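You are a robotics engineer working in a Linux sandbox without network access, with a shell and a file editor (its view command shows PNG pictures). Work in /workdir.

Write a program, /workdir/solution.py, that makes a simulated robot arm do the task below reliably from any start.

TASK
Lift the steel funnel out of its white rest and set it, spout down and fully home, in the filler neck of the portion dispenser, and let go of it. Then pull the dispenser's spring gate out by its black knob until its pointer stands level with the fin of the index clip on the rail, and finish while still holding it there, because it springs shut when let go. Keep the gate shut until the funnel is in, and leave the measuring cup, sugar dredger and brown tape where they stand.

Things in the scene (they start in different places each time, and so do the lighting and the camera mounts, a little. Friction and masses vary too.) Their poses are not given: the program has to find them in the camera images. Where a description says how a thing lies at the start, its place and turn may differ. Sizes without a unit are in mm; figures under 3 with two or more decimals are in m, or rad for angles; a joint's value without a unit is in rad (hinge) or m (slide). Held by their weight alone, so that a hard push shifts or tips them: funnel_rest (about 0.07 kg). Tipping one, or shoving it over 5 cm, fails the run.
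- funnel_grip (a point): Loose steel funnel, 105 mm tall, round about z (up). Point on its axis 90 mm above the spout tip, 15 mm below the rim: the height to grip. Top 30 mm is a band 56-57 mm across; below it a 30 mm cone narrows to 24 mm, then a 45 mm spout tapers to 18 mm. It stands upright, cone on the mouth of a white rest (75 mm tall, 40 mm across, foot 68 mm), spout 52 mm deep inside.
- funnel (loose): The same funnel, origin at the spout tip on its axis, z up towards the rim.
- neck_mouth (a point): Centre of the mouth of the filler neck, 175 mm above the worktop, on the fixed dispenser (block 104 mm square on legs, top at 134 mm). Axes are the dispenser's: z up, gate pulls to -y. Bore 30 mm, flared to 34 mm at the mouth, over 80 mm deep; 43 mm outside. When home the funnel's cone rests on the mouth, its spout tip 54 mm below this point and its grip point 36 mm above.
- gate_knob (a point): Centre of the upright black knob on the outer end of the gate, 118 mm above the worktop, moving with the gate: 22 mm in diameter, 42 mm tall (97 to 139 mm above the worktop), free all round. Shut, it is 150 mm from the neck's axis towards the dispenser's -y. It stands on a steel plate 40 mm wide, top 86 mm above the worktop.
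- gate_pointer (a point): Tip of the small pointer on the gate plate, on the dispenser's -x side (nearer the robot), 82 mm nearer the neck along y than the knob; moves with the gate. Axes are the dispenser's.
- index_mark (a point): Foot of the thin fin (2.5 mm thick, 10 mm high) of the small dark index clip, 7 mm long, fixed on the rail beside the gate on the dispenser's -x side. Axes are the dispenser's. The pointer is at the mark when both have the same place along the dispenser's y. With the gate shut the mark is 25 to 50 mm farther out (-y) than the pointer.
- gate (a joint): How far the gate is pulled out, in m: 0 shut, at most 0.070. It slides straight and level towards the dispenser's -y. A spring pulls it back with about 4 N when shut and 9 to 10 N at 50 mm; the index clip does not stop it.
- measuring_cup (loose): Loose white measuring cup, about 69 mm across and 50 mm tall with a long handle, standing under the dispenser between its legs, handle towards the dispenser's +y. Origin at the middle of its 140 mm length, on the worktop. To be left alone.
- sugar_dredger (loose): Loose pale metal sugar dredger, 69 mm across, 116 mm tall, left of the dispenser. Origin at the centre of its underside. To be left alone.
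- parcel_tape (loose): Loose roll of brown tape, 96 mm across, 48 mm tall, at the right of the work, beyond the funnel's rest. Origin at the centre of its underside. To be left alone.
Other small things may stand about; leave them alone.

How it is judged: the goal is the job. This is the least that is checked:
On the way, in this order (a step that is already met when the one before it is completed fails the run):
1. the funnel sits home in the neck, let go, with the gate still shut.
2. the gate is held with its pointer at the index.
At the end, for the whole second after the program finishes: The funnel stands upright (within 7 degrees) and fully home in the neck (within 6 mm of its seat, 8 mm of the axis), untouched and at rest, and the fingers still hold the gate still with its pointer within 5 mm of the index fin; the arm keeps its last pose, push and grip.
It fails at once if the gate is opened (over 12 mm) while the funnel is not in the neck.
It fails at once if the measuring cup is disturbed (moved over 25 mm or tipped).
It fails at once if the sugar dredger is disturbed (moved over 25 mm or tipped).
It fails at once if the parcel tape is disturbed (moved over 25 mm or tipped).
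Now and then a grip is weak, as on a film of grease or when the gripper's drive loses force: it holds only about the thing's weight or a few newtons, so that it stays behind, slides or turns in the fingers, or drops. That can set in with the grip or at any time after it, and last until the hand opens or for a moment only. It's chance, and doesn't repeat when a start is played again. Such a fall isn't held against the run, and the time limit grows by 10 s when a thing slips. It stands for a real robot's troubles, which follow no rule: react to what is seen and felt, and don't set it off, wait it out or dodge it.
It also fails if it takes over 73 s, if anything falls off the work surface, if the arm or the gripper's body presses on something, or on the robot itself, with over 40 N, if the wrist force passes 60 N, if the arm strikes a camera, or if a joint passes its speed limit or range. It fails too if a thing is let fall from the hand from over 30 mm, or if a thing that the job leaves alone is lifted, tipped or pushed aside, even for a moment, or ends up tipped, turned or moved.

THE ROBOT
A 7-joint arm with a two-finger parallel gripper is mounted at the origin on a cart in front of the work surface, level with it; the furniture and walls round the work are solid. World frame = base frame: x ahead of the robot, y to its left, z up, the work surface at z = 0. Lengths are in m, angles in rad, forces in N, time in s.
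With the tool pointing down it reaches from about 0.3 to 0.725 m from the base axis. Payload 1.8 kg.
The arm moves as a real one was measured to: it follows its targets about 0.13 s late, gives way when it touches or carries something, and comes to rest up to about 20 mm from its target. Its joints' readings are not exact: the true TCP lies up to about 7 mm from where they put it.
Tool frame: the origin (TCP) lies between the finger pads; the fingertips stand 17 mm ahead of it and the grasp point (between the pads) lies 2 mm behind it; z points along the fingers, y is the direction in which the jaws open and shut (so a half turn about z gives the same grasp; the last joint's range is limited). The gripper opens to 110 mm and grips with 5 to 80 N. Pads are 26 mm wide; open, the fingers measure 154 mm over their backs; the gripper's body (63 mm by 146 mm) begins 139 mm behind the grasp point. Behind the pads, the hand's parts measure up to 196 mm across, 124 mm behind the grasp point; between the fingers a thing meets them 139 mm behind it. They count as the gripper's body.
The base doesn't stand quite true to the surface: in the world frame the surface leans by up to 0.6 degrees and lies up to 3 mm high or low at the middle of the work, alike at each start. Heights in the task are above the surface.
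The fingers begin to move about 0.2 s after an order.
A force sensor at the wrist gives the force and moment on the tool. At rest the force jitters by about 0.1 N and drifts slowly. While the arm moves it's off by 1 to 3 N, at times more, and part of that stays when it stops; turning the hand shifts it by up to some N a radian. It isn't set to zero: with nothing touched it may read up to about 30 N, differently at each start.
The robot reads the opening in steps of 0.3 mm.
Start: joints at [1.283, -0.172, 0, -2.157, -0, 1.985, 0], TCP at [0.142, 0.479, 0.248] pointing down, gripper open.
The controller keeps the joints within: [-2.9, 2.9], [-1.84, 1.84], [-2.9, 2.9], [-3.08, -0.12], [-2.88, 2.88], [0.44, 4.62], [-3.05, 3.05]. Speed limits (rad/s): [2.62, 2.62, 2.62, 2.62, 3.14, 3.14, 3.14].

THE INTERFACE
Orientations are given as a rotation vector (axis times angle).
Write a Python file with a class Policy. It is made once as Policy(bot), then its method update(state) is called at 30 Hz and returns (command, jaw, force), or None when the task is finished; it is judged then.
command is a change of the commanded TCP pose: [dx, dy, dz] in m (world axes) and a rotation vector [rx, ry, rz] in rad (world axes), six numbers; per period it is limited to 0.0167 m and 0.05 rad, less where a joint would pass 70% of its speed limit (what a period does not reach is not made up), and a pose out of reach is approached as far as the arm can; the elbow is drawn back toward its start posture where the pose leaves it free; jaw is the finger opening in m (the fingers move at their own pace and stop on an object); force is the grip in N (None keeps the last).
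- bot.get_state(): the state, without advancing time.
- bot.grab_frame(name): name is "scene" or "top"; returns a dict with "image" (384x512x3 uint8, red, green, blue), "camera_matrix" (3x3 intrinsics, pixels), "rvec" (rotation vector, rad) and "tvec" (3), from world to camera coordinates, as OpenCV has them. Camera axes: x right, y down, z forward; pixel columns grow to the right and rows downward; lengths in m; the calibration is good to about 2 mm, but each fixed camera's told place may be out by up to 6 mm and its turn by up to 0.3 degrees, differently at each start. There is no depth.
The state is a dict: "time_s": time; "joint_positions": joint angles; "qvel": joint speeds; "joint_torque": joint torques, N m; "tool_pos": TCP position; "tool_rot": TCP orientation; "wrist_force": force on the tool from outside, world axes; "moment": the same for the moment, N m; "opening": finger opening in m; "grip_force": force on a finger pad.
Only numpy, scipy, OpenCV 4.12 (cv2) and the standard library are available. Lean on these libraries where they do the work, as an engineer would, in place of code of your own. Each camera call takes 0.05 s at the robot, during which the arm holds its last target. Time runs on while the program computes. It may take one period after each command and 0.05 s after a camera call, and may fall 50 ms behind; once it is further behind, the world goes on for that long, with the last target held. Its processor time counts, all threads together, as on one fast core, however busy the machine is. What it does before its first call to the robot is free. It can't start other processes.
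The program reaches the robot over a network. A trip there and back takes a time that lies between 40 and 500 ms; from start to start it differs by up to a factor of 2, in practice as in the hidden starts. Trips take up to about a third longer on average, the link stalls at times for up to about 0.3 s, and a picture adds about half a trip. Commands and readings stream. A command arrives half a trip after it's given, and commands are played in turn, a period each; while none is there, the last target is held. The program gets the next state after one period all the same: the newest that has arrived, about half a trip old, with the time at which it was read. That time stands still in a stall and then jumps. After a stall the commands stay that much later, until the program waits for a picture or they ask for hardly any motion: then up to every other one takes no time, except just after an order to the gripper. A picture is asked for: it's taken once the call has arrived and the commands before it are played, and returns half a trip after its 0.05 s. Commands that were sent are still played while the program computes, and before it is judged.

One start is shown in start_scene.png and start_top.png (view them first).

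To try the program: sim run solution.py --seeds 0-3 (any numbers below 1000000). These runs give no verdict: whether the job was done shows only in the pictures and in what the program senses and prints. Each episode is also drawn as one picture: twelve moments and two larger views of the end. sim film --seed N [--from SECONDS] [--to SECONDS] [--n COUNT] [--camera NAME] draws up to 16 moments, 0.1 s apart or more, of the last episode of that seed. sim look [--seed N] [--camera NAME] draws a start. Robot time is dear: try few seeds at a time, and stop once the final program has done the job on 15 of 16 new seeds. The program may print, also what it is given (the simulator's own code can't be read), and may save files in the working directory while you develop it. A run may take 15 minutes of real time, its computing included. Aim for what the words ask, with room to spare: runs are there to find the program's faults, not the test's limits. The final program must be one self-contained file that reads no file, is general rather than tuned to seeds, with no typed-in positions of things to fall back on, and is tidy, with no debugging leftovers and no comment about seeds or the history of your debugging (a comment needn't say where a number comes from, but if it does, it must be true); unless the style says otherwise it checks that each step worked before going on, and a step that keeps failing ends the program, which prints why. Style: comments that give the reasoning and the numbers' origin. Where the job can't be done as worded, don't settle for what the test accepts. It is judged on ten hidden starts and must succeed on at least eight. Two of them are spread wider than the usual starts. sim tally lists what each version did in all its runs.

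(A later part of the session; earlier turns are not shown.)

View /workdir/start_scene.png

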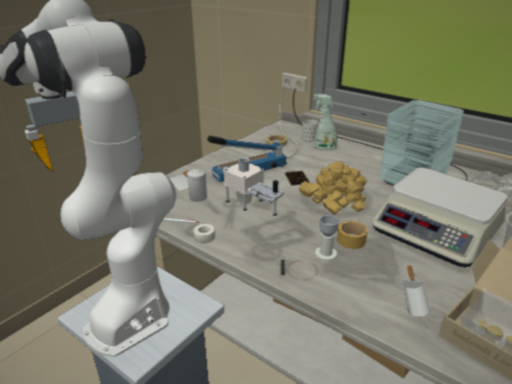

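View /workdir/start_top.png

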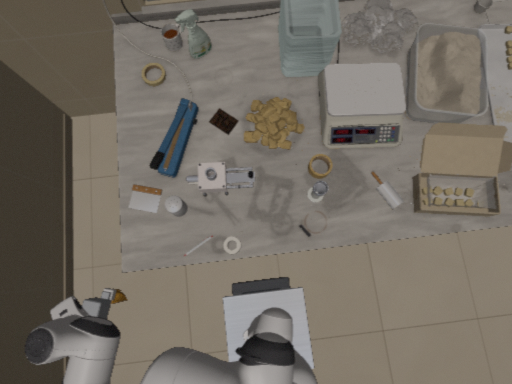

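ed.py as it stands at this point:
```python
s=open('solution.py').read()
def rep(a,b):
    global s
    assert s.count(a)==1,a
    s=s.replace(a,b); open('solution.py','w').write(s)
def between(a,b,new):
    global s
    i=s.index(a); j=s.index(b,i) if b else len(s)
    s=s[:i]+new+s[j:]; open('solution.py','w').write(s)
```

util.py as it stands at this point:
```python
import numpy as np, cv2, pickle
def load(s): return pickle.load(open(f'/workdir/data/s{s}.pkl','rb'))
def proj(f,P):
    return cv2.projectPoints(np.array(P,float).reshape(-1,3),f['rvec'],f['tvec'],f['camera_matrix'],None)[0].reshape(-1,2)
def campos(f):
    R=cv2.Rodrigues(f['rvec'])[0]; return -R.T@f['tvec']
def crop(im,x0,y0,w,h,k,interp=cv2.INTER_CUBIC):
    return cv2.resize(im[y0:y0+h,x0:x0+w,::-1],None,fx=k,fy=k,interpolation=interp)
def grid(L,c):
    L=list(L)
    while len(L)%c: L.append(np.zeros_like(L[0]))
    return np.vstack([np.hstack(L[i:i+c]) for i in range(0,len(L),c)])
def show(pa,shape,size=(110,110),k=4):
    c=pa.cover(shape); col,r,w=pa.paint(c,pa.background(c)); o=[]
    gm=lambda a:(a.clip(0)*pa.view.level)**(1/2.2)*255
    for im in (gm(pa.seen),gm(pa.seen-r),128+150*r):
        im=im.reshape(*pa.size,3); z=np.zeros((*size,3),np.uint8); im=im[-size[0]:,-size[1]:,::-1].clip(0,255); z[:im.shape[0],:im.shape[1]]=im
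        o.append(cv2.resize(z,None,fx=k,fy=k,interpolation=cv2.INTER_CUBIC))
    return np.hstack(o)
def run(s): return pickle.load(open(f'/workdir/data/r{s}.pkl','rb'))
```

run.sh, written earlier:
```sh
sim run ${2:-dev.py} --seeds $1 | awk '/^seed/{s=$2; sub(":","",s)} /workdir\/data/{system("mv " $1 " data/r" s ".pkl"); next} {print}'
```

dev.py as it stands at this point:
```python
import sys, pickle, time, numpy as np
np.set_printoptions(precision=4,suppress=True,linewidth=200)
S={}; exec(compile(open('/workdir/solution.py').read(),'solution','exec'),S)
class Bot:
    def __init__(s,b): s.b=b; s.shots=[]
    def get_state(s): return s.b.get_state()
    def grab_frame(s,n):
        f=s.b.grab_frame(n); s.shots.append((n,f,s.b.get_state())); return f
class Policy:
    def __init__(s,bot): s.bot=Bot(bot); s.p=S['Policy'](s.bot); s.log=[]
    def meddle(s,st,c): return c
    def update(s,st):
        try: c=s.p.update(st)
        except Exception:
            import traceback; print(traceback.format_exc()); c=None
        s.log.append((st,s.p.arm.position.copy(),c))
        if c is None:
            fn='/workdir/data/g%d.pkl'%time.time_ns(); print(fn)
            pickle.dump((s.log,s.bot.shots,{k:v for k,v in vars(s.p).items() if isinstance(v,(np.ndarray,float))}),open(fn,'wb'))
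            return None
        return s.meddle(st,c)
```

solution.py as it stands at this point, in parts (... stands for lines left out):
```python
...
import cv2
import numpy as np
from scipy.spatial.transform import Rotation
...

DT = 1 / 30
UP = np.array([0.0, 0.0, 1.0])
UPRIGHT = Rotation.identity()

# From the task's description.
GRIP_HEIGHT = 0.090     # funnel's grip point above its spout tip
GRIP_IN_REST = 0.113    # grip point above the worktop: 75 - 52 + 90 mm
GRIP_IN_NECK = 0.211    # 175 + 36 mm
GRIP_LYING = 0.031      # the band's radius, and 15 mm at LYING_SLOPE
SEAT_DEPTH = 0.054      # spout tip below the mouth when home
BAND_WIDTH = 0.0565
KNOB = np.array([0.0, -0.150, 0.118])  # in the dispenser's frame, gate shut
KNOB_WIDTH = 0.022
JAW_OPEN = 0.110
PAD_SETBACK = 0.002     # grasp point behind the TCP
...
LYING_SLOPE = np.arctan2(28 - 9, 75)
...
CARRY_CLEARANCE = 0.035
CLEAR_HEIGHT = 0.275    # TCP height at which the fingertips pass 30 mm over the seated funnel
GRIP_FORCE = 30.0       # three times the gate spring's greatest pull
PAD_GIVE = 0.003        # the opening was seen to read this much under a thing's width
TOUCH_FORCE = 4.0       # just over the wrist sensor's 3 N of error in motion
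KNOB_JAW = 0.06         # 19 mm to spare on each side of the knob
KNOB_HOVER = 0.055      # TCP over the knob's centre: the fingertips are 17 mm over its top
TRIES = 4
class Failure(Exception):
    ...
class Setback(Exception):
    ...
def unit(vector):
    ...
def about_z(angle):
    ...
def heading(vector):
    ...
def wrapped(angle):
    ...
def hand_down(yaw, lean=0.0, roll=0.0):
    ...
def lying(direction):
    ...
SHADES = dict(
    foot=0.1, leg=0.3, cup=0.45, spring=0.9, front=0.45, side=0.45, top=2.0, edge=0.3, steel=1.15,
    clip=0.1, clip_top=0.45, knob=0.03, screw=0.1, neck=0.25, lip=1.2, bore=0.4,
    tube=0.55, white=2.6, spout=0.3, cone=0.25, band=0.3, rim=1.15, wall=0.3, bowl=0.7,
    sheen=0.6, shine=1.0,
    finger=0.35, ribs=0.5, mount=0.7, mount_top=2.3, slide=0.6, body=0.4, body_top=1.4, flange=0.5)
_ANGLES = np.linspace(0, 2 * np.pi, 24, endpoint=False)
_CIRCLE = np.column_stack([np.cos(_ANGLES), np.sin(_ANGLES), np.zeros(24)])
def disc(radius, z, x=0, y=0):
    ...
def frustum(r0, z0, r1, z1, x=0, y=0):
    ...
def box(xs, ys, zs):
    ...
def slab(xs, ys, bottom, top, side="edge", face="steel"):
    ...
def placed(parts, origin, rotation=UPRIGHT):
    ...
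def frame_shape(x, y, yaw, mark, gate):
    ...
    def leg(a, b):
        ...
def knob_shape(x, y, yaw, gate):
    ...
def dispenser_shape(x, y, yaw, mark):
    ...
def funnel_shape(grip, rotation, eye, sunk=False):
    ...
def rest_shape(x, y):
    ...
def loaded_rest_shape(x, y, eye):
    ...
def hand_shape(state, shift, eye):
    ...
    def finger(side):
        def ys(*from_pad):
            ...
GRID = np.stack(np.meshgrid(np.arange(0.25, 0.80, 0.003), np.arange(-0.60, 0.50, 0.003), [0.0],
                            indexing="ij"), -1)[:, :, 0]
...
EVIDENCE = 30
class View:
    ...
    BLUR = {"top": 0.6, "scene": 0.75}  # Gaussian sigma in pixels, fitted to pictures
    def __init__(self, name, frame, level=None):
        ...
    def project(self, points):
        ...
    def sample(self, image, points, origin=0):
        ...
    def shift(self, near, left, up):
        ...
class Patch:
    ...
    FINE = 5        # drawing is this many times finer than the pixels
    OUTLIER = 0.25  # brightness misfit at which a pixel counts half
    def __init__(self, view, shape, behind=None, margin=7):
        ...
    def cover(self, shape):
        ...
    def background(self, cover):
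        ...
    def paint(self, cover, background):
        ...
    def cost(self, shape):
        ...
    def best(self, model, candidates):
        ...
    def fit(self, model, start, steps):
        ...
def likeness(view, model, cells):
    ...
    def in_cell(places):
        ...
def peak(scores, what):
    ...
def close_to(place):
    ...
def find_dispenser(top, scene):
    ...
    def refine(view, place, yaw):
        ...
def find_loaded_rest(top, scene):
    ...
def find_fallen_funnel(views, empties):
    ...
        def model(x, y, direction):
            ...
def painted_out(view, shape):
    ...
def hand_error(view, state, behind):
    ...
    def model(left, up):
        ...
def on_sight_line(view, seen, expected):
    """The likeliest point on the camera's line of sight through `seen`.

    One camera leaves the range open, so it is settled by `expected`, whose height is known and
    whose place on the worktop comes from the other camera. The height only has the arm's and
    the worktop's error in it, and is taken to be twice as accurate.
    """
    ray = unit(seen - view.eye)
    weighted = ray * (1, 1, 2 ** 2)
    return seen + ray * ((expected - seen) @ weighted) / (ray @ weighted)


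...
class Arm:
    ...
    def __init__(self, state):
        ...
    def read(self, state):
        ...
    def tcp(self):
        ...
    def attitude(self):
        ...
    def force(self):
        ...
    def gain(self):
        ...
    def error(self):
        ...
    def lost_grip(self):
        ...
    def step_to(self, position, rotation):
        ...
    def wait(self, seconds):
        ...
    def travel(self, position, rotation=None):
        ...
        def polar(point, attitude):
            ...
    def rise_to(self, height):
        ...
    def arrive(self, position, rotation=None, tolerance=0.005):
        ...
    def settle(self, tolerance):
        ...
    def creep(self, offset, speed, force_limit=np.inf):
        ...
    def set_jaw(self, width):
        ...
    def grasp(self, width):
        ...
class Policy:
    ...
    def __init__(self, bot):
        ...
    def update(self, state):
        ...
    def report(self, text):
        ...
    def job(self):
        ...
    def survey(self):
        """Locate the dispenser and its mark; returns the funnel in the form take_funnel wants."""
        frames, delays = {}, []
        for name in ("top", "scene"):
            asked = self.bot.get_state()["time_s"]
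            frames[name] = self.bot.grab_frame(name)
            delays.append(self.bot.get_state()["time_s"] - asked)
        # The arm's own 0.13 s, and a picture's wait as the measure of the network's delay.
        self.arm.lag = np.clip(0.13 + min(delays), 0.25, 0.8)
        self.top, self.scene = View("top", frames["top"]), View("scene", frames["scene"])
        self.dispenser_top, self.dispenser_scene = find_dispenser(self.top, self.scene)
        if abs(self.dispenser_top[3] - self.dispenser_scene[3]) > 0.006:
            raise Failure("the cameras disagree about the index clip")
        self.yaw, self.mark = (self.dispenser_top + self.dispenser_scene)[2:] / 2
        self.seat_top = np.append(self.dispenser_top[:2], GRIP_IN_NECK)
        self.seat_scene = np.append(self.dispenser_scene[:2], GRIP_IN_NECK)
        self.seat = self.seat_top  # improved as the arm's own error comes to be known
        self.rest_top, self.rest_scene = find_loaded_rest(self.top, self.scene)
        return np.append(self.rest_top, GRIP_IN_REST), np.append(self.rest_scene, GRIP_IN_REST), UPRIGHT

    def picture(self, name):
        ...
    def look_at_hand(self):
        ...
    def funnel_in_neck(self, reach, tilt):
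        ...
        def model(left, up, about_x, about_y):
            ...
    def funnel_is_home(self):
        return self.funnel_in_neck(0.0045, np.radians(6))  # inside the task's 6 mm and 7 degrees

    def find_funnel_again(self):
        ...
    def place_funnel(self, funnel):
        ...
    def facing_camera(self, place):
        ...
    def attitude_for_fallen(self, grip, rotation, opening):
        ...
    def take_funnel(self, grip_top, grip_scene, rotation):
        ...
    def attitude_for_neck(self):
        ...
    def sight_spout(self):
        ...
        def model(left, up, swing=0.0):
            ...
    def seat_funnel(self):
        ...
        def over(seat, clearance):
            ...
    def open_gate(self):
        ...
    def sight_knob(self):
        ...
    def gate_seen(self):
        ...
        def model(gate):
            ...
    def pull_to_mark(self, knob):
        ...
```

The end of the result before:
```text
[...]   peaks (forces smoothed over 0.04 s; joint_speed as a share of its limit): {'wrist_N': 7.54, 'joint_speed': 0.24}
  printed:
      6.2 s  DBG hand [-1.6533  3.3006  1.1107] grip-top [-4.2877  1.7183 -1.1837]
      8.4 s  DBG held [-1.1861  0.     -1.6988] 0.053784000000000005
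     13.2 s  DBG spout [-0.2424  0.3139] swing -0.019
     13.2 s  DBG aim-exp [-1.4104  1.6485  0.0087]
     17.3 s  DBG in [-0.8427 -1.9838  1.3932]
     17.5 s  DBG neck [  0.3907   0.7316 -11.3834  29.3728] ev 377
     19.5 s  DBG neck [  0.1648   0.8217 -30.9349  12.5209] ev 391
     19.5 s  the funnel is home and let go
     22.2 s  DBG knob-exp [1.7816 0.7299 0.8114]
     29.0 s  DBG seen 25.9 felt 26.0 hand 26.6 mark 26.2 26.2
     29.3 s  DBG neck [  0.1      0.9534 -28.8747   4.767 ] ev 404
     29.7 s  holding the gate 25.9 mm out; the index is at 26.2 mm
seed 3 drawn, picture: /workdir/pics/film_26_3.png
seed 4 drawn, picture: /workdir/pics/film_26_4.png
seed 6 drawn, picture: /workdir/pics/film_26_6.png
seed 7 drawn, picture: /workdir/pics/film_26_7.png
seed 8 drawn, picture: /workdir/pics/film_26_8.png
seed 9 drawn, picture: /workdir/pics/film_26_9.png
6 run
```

```bash
cd /workdir; python3 - <<'E'
from ed import *
rep("GRIP_IN_REST = 0.113    # grip point above the worktop: 75 - 52 + 90 mm","GRIP_IN_REST = 0.112    # grip point above the worktop: 75 - 52 + 90 mm, less 1 mm seen in pictures")
rep("(1, 1, 2 ** 2)","(1, 1, 2.5 ** 2)"); rep("twice as accurate","2.5 times as accurate")
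rep("        return self.funnel_in_neck(0.0045, np.radians(6))  # inside the task's 6 mm and 7 degrees","        # The spout's 6 mm of play in the bore let a seated funnel lean by up to 6 degrees.\n        return self.funnel_in_neck(0.0045, np.radians(7))")
E
mk(){ cp dev.py $1.py; cat >> $1.py <<E
    n=0
    def meddle(s,st,c):
        a=s.p.arm; p=st['tool_pos']
        if s.n==0 and a.load_width and ($2): s.n=1; print('INJECT',st['time_s'])
        if 0<s.n<=$3: s.n+=1; return c[0],$4,c[2]
        return c
E
}
mk inj_stay True 25 0.059
mk inj_drop "p[1]>s.p.rest_top[1]+.004 and p[2]>.27" 8 0.06
mk inj_neck "hasattr(s.p,'aim')" 8 0.06
bash run.sh 10 inj_stay.py; bash run.sh 11 inj_neck.py; bash run.sh 12-14 inj_drop.py
```

```text
seed 10: stopped at 93.01 s: out of time (93.01 s, 7.08 s of it while the program computed)
  peaks (forces smoothed over 0.04 s; joint_speed as a share of its limit): {'wrist_N': 3.64, 'joint_speed': 0.27}
  printed:
      7.9 s  DBG hand [ 0.7909 -1.7798  2.108 ] grip-top [3.1876 1.5122 0.9182]
     11.1 s  DBG held [-0.4001 -0.     -2.0435] 0.054108
    INJECT 11.075
     12.5 s  funnel: the fingers lost their hold
     13.7 s  DBG neck [ -13.5446   18.8724 -399.1923   78.9087] ev -11
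     18.2 s  DBG neck [ -17.3952   19.961  -400.079    79.2247] ev -10
     24.0 s  DBG hand [ 0.0054 -0.0123  2.5853] grip-top [ 3.5365 -0.393   0.8007]
     26.8 s  DBG held [-0.5608 -0.     -3.171 ] 0.054108
     31.0 s  DBG spout [ 1.0255 -1.2293] swing 0.063
     31.0 s  DBG aim-exp [-1.0744  0.8992 -0.1022]
     31.0 s  the funnel has shifted in the fingers; aiming afresh
     32.6 s  DBG spout [1.9303 0.9423] swing -0.065
     32.6 s  DBG aim-exp [-2.0427 -0.695  -0.6513]
     32.6 s  the funnel has shifted in the fingers; aiming afresh
     34.4 s  DBG spout [ 0.9972 -0.2584] swing 0.024
     34.4 s  DBG aim-exp [-3.2006  0.9123 -0.6389]
     38.6 s  DBG in [ 1.453  -0.447  -0.0281]
     38.9 s  DBG neck [  1.2074   4.0309 150.5403 -50.4799] ev 320
     40.9 s  DBG neck [  0.6452   4.2206 111.3776 -79.5268] ev 335
     43.9 s  DBG neck [  0.4665   3.9256 111.5187 -86.8491] ev 337
     48.6 s  DBG hand [ 1.1335 -1.5119  4.537 ] grip-top [0.6101 0.6888 0.2862]
     52.2 s  DBG held [ 0.2666 -0.     -1.9402] 0.053136
     55.7 s  DBG spout [1.4609 1.1888] swing -0.005
     55.7 s  DBG aim-exp [ 0.8896 -0.915   0.0521]
     60.3 s  DBG in [-0.2132  0.109  -0.29  ]
     60.5 s  DBG neck [  -0.5105    3.5612   56.5586 -108.2961] ev 318
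     62.5 s  DBG neck [ -0.0177   4.2326  84.6031 -92.122 ] ev 336
     65.6 s  DBG neck [  0.2634   3.739   91.5621 -83.9178] ev 338
     70.0 s  DBG hand [ 1.2263 -1.6341  3.908 ] grip-top [1.126  1.2662 0.5278]
     74.7 s  DBG held [-0.4261 -0.     -3.6624] 0.053136
     77.7 s  DBG spout [ 0.7241 -1.6309] swing 0.068
     77.7 s  DBG aim-exp [2.7303 1.2685 0.9398]
     77.7 s  the funnel has shifted in the fingers; aiming afresh
     79.3 s  DBG spout [1.997  0.1656] swing -0.095
     79.3 s  DBG aim-exp [ 0.863  -2.182  -0.1953]
     79.3 s  the funnel has shifted in the fingers; aiming afresh
     81.0 s  DBG spout [ 1.0292 -1.6497] swing 0.062
     81.0 s  DBG aim-exp [1.2747 0.67   0.4527]
     81.0 s  the funnel has shifted in the fingers; aiming afresh
     82.6 s  DBG spout [ 1.7761 -0.5124] swing -0.004
     82.6 s  DBG aim-exp [ 2.0832 -1.2909  0.2851]
     87.7 s  DBG in [0.2303 0.7869 0.3292]
     87.9 s  DBG neck [ -2.1769   3.3342 -36.1563 -99.7305] ev 312
     89.8 s  DBG neck [  0.3676   3.7675  82.8288 -57.314 ] ev 332
     89.8 s  the funnel is home and let go
     92.4 s  DBG knob-exp [-1.3175 -0.2477 -0.3162]
seed 10 drawn, picture: /workdir/pics/film_27_10.png
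1 run
seed 11: ran (27.71 s, 1.72 s of it while the program computed)
  peaks (forces smoothed over 0.04 s; joint_speed as a share of its limit): {'wrist_N': 10.71, 'joint_speed': 0.35}
  printed:
      6.6 s  DBG hand [-1.418   2.9903 -6.1213] grip-top [ 5.309  -1.2114  0.9241]
      9.3 s  DBG held [-0.3099  0.     -1.5214] 0.054432
     14.0 s  DBG spout [ 1.2229 -5.2161] swing 0.163
     14.0 s  DBG aim-exp [0.1634 3.2772 0.6896]
     14.0 s  the funnel has shifted in the fingers; aiming afresh
    INJECT 13.8167
     14.8 s  funnel: the fingers lost their hold
     15.3 s  DBG neck [ 1.6093  0.5117 13.672  89.6503] ev 194
     15.3 s  the funnel is home and let go
     19.0 s  DBG knob-exp [-0.9807  1.6722  0.0118]
     25.8 s  DBG seen 24.2 felt 25.7 hand 20.2 mark 25.9 27.0
     26.0 s  DBG neck [  0.5566   0.274  -24.7722  74.3193] ev 193
     26.3 s  holding the gate 24.2 mm out; the index is at 25.9 mm
seed 11 drawn, picture: /workdir/pics/film_28_11.png
1 run
seed 12: ran (21.22 s, 2.62 s of it while the program computed)
  peaks (forces smoothed over 0.04 s; joint_speed as a share of its limit): {'wrist_N': 4.45, 'joint_speed': 0.27}
  printed:
      8.1 s  DBG hand [ 0.7556 -2.1329 -4.515 ] grip-top [ 3.471  -3.7995  0.4539]
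     11.2 s  DBG held [-0.0215 -0.     -2.5273] 0.05346
    INJECT 13.725
     14.4 s  funnel: the fingers lost their hold
     14.9 s  DBG neck [ -35.6908   11.0696 -410.2971   89.884 ] ev -48
     18.5 s  DBG neck [ -41.5592   12.67   -437.6711   74.5236] ev -48
     18.5 s  DBG fallen [array([ 0.6592, -0.1692,  3.6113]), array([ 0.6491, -0.1856,  3.6178])]
     18.5 s  giving up: the funnel has fallen where the hand cannot get round it
seed 13: ran (19.24 s, 2.48 s of it while the program computed)
  peaks (forces smoothed over 0.04 s; joint_speed as a share of its limit): {'wrist_N': 4.7, 'joint_speed': 0.24}
  printed:
      6.3 s  DBG hand [ 0.2717 -0.6148 -0.2078] grip-top [-6.1741 -1.4039 -1.4332]
      9.7 s  DBG held [ 0.4834 -0.     -2.8751] 0.05346
    INJECT 12.225
     13.0 s  funnel: the fingers lost their hold
     13.8 s  DBG neck [   1.8056   46.5153 -281.6127  273.6111] ev 0
     16.7 s  DBG neck [  -1.8532   47.4425 -207.6953  248.5975] ev -0
     16.7 s  DBG fallen [array([0.5773, 0.0813, 4.7374]), array([0.5692, 0.0777, 4.7523])]
     16.7 s  giving up: the funnel has fallen where the hand cannot get round it
seed 14: ran (19.93 s, 2.41 s of it while the program computed)
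  peaks (forces smoothed over 0.04 s; joint_speed as a share of its limit): {'wrist_N': 2.92, 'joint_speed': 0.25}
  printed:
      6.2 s  DBG hand [-2.3087  4.8597 -0.045 ] grip-top [ 4.9304 -3.491   0.7945]
     10.3 s  DBG held [ 0.0632  0.     -1.7506] 0.054108
    INJECT 12.9083
     13.7 s  funnel: the fingers lost their hold
     14.3 s  DBG neck [   3.7591   -0.1006  -26.8196 -199.2888] ev -12
     17.4 s  DBG neck [   5.1665   -0.3131   -7.5141 -181.0152] ev -12
     17.4 s  DBG fallen [array([0.7653, 0.0224, 4.3405]), array([0.7696, 0.0232, 4.3539])]
     17.4 s  giving up: the funnel has fallen where the hand cannot get round it
seed 12 drawn, picture: /workdir/pics/film_31_12.png
seed 13 drawn, picture: /workdir/pics/film_31_13.png
seed 14 drawn, picture: /workdir/pics/film_31_14.png
3 run
```

```bash
cd /workdir; cat > t3.py <<'E'
from util import *; from solution import *
L=[]
for s,i,neck in ((10,8,0),(10,12,1),(11,3,0),(11,4,1),(7,3,0),(7,5,1)):
    try: log,sh,v=run(s)
    except Exception as e: print(e); continue
    B=View('scene',sh[1][1]); n,f,st=sh[i]; V=View(n,f,B.level); D=v['dispenser_scene']
    e=hand_error(V,st,B.image); far,near=hand_shape(st,e,V.eye)
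    g=v['seat_scene'] if neck else st['tool_pos']+e+.002*UP
    fs=funnel_shape(g,UPRIGHT,V.eye,neck); pa=Patch(V,far+fs+near,B.image); im=show(pa,far+fs+near,(60,75),7); L.append(im)
cv2.imwrite('pics/a.png',grid(L,1))
cv2.imwrite('pics/b.png',grid([crop(run(s)[1][i][1]['image'],170,110,200,150,3) for s in (12,13,14) for i in (4,5)],2))
E
python3 t3.py
```

View /workdir/pics/a.png

View /workdir/pics/b.png

```text
[Errno 2] No such file or directory: '/workdir/data/r10.pkl'
[Errno 2] No such file or directory: '/workdir/data/r10.pkl'
```

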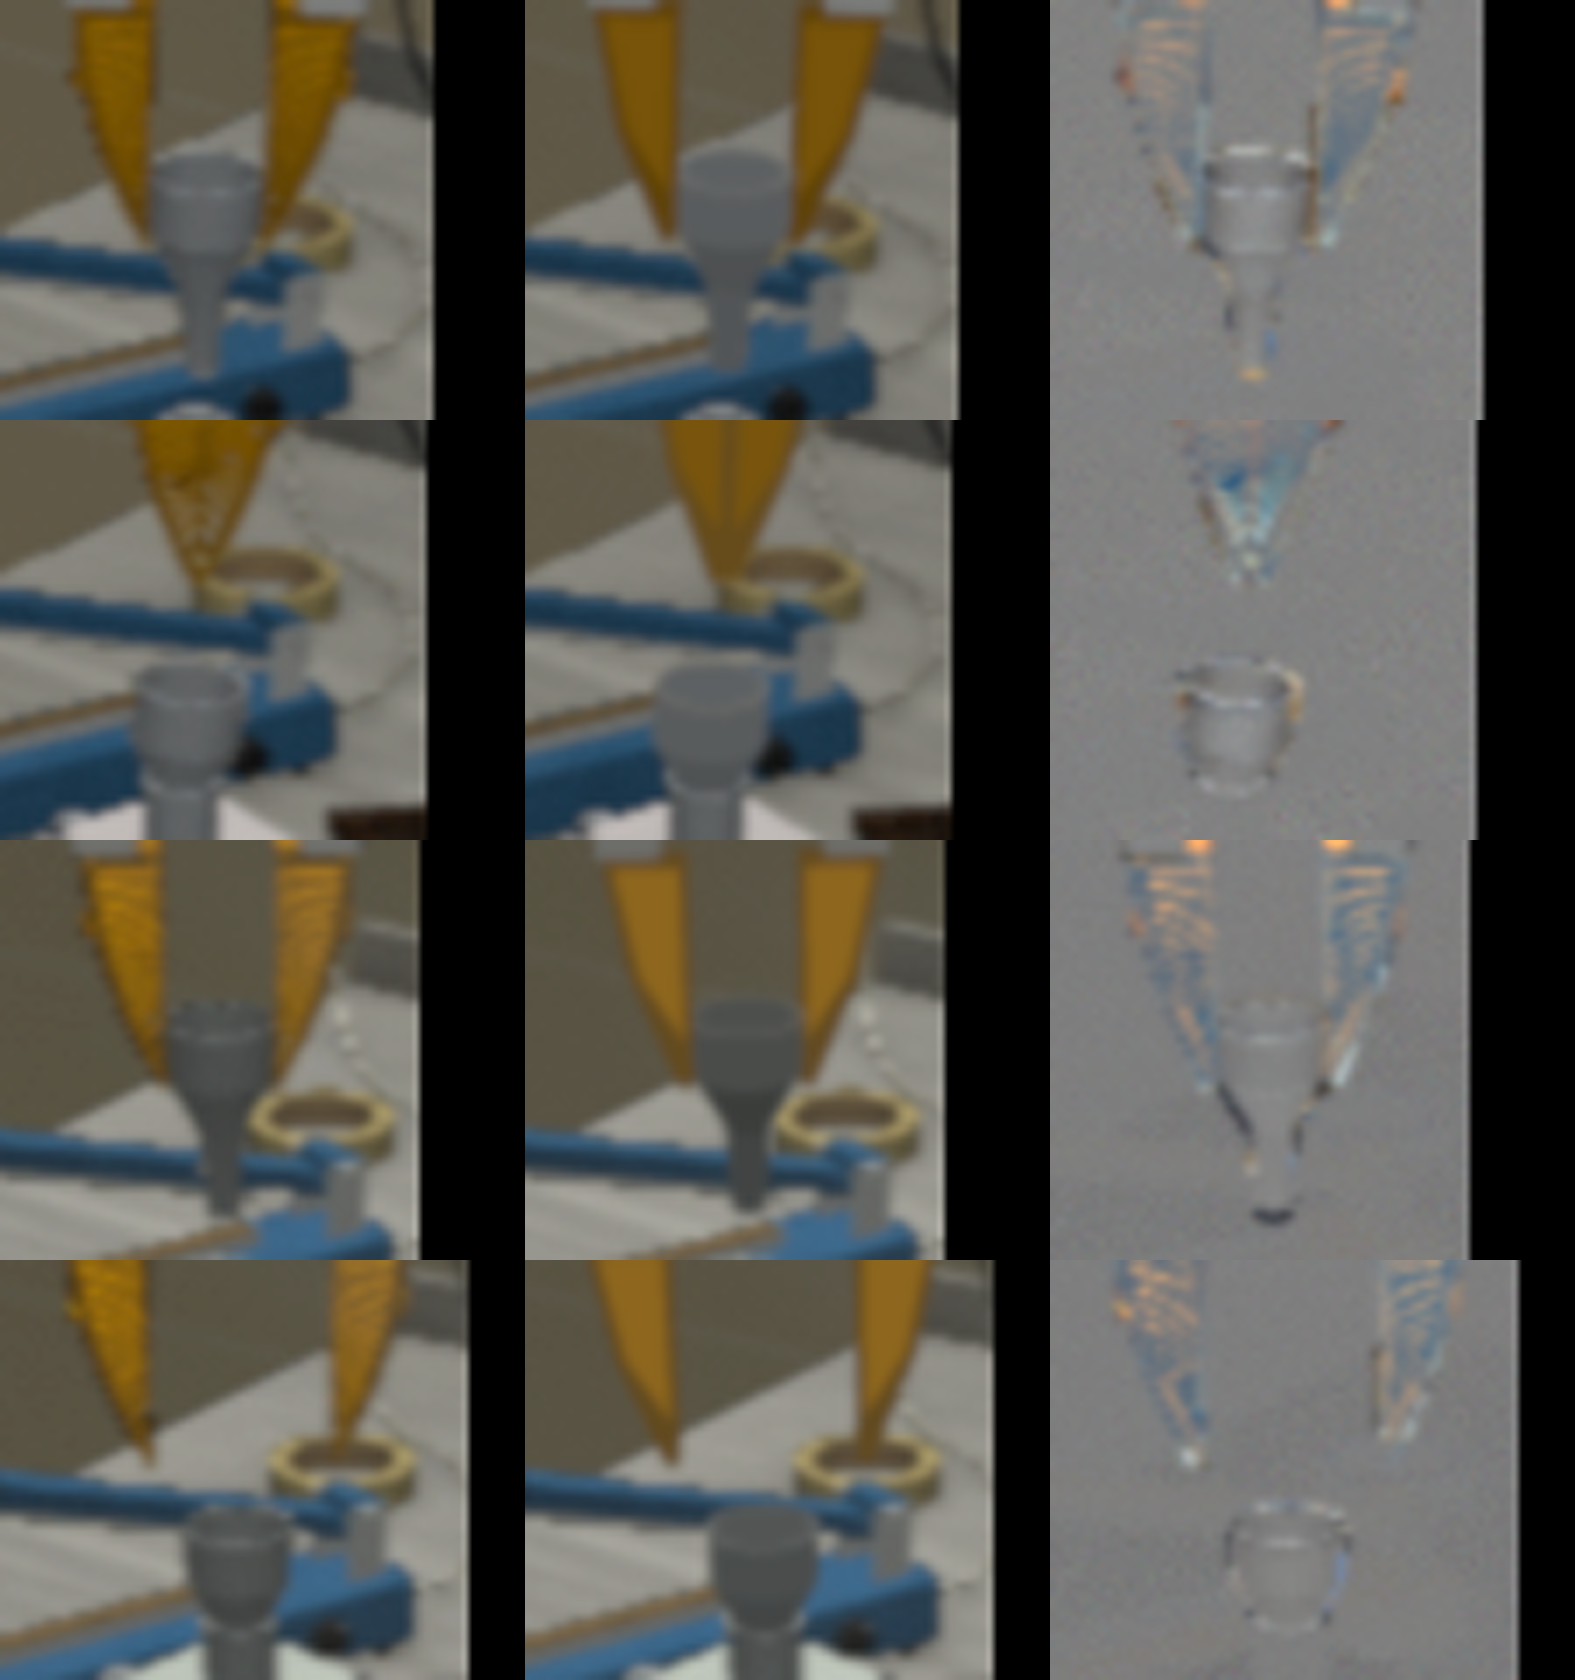

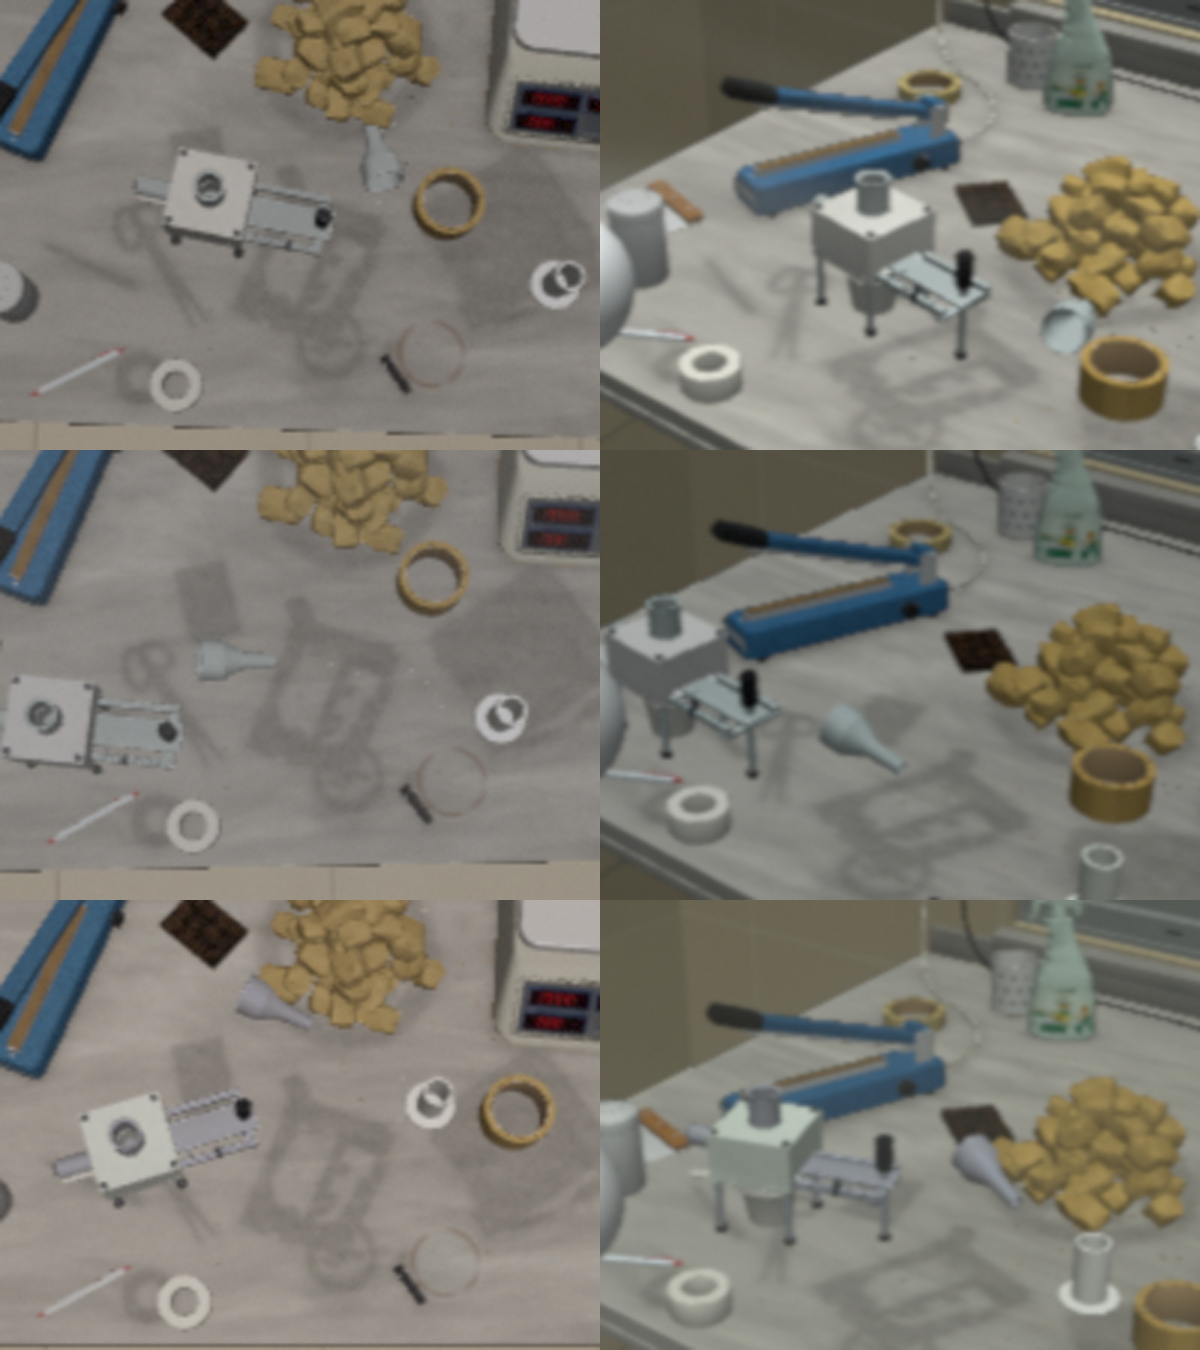

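```bash
cd /workdir; sed -i "s/^        s.log.append((st,s.p.arm/        if st['time_s']>s.limit: c=None; print('DEV CUT')\n&/; s/^    def meddle(s,st,c): return c/    limit=72\n&/" dev.py
cp dev.py short.py; echo "    limit=23" >> short.py; bash run.sh 10 short.py
cat > learn3.py <<'E'
from util import *; import solution as S; from solution import *
np.set_printoptions(precision=1,suppress=True,linewidth=220)
SHADES.update(cone_mid=.3,band_mid=.35,spout_mid=.35,wall_mid=.35)
G=dict(t=0,tr=8.7,sz=45,sr=11.7,cz=75,cr=28,rr=28,rim=104.5,ri=26,face=.7,sunk=53,depth=30,wm=18)
def fs(g,grip,rotation,eye,sunk):
    g=type('G',(),g)
    outside=[("cone",frustum(np.interp(g.sunk,(g.sz,g.cz),(g.sr,g.cr)),g.sunk,g.cr,g.cz))] if sunk else [("spout",frustum(g.tr,g.t,g.sr,g.sz)),("cone",frustum(g.sr,g.sz,g.cr,g.cz))]
    outside+=[("band",frustum(g.cr,g.cz,g.rr,g.rim))]
    tip=grip-rotation.apply(.09*UP); sight=rotation.inv().apply(eye-tip)-.104*UP
    facing=np.tile(S._CIRCLE[:,:2]@unit(sight[:2]),2); parts=[]
    for n,p in outside:
        parts+=[(n,p)]
        if n!='spout': parts+=[(n+'_mid',p[facing>.7])]
    w=disc(g.ri,g.rim)
    parts+=[("rim",disc(g.rr,g.rim)),("wall",w),("wall_mid",w[abs(facing[:24])>.7])]
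    end=disc(g.ri,0)[:,:2].astype(np.float32); a,o=cv2.intersectConvexConvex(end,end+np.float32(g.depth*sight[:2]/sight[2]))
    if a>0: parts+=[("bowl",np.insert(o.reshape(-1,2),2,g.rim,axis=1))]
    return placed(parts,tip,rotation)
C=[]
for s in list(range(0,12)):
    log,sh,v=run(s); B=View('scene',sh[1][1]); D=v.get('dispenser_scene',v.get('disp_scene'))
    for i,kind in ((3,'held'),(4 if s==11 else 5,'neck'),(1,'rest')):
        n,f,st=sh[i]; V=View(n,f,B.level)
        if kind=='rest': far,near=rest_shape(*v['rest_scene']),[]; g=np.r_[v['rest_scene'],.113]
        else:
            e=hand_error(V,st,B.image); far,near=hand_shape(st,e,V.eye); g=np.r_[D[:2],.211] if kind=='neck' else st['tool_pos']+e+.002*UP
        def model(G,l,u,a=0,b=0,V=V,g=g,far=far,near=near,kind=kind):
            lf=V.shift(g,1,0); R=Rotation.from_rotvec(a*lf+b*np.cross(lf,UP)); ab=UP*(.036 if kind!='held' else 0)
            return far+fs(G,g+V.shift(g,l,u)-ab+R.apply(ab),R,V.eye,kind!='held')+near
        C.append([s,kind,Patch(V,model(G,0,0),None if kind=='rest' else B.image),model,np.zeros(4 if kind=='neck' else 2)])
keys=['tr','sz','sr','cz','cr','rr','rim','ri','sunk','depth']; ST=np.array([.001,.001,.02,.02])
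def rep():
    for k in ('held','neck','rest'):
        print(k); print(np.array([pa.fit(lambda *p:m(G,*p),np.zeros(4),ST)*1e3 for s,kind,pa,m,p in C if kind==k]).T)
for it in range(8):
    H=np.eye(len(keys))*.05; b=np.zeros(len(keys))
    for c in C:
        s,kind,pa,m,p=c; n=len(p); p=c[4]=pa.fit(lambda *p:m(G,*p),p,ST[:n])
        f=lambda q: pa.cover(m(G|dict(zip(keys,q[n:])),*q[:n])); q=np.r_[p,[G[k] for k in keys]]; cv=f(q); bg=pa.background(cv); col,r,w=pa.paint(cv,bg); w=np.sqrt(w)
        J=np.array([((d[:,1:]@col+d[:,:1]*bg)*w).ravel() for st in np.diag(np.r_[ST[:n],[.7]*len(keys)]) for d in [(f(q+st)-f(q-st))/2]],float)
        Js=J[n:]-J[n:]@J[:n].T@np.linalg.solve(J[:n]@J[:n].T,J[:n]); H+=Js@Js.T; b+=Js@(r*w).ravel()
    for k,d in zip(keys,np.linalg.solve(H,b)): G[k]=round(float(G[k]+.7*d),2)
print(G); rep()
E
OMP_NUM_THREADS=1 python3 learn3.py
```

```text
seed 10: ran (24.41 s, 1.79 s of it while the program computed)
  peaks (forces smoothed over 0.04 s; joint_speed as a share of its limit): {'wrist_N': 2.62, 'joint_speed': 0.26}
  printed:
      7.9 s  DBG hand [ 1.0107 -2.2651  2.0284] grip-top [3.0527 2.0327 0.9411]
     11.1 s  DBG held [-0.3287 -0.     -1.9762] 0.054108
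     16.2 s  DBG spout [ 0.2085 -1.0725] swing 0.044
     16.2 s  DBG aim-exp [-1.7602 -0.4677 -0.5367]
     20.3 s  DBG in [ 0.3301 -0.6397 -0.0458]
     20.5 s  DBG neck [  3.229    2.5154 131.2656  92.3831] ev 321
     22.5 s  DBG neck [  0.7588   4.1274  90.6057 -97.1561] ev 326
    DEV CUT
seed 10 drawn, picture: /workdir/pics/film_32_10.png
1 run
{'t': 0, 'tr': 8.53, 'sz': 46.37, 'sr': 12.7, 'cz': 75.37, 'cr': 28.15, 'rr': 27.86, 'rim': 104.8, 'ri': 26.2, 'face': 0.7, 'sunk': 54.2, 'depth': 29.17, 'wm': 18}
held
[[  1.    1.1   1.3   0.3   0.4   1.2   0.    0.8  -0.3   1.7   0.2   1.4]
 [ -2.2  -0.9  -1.8  -1.4  -2.3  -0.1  -0.2  -3.6  -1.6  -0.6  -0.6  -2.2]
 [ 12.7  26.1  45.6  23.4  56.5  17.6  -7.3  11.9  -4.5  -2.2 -11.7  34.3]
 [-12.5 -26.2 -36.4   0.2 -26.1 -18.9   3.5 -12.  -27.4 -41.1  -9.   -7.8]]
neck
[[  0.3   0.2  -0.8   0.2  -0.6   0.2   0.5   0.2  -0.2  -0.2   0.9   1.2]
 [  0.4   0.2  -0.3  -0.7  -0.4  -1.    1.2  -0.1   0.4   0.1   2.2  -0.1]
 [ 31.9  13.6  31.1  13.7  31.8  47.9  18.8   9.   20.4  26.9 -30.4  33.6]
 [ -5.3 -29.8 -35.4 -21.9 -28.6  21.1  32.4  -5.9 -38.8 -22.2   8.8  59.9]]
rest
[[  0.3   0.4  -0.6  -0.3  -0.5   0.2   0.6   0.4  -0.4  -0.3   0.9   0.7]
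 [ -1.9  -2.2  -2.1  -1.8  -1.9  -1.8  -1.6  -2.1  -1.7  -1.8  -1.7  -1.9]
 [ 11.7  11.2  -3.    4.8   7.4  -8.1  -1.4   9.5  -1.2 -12.9  -3.  -13.7]
 [ 19.7  22.  -18.2 -18.5 -16.7  13.5  21.8  19.2 -12.   -7.6  30.6  27.7]]
```

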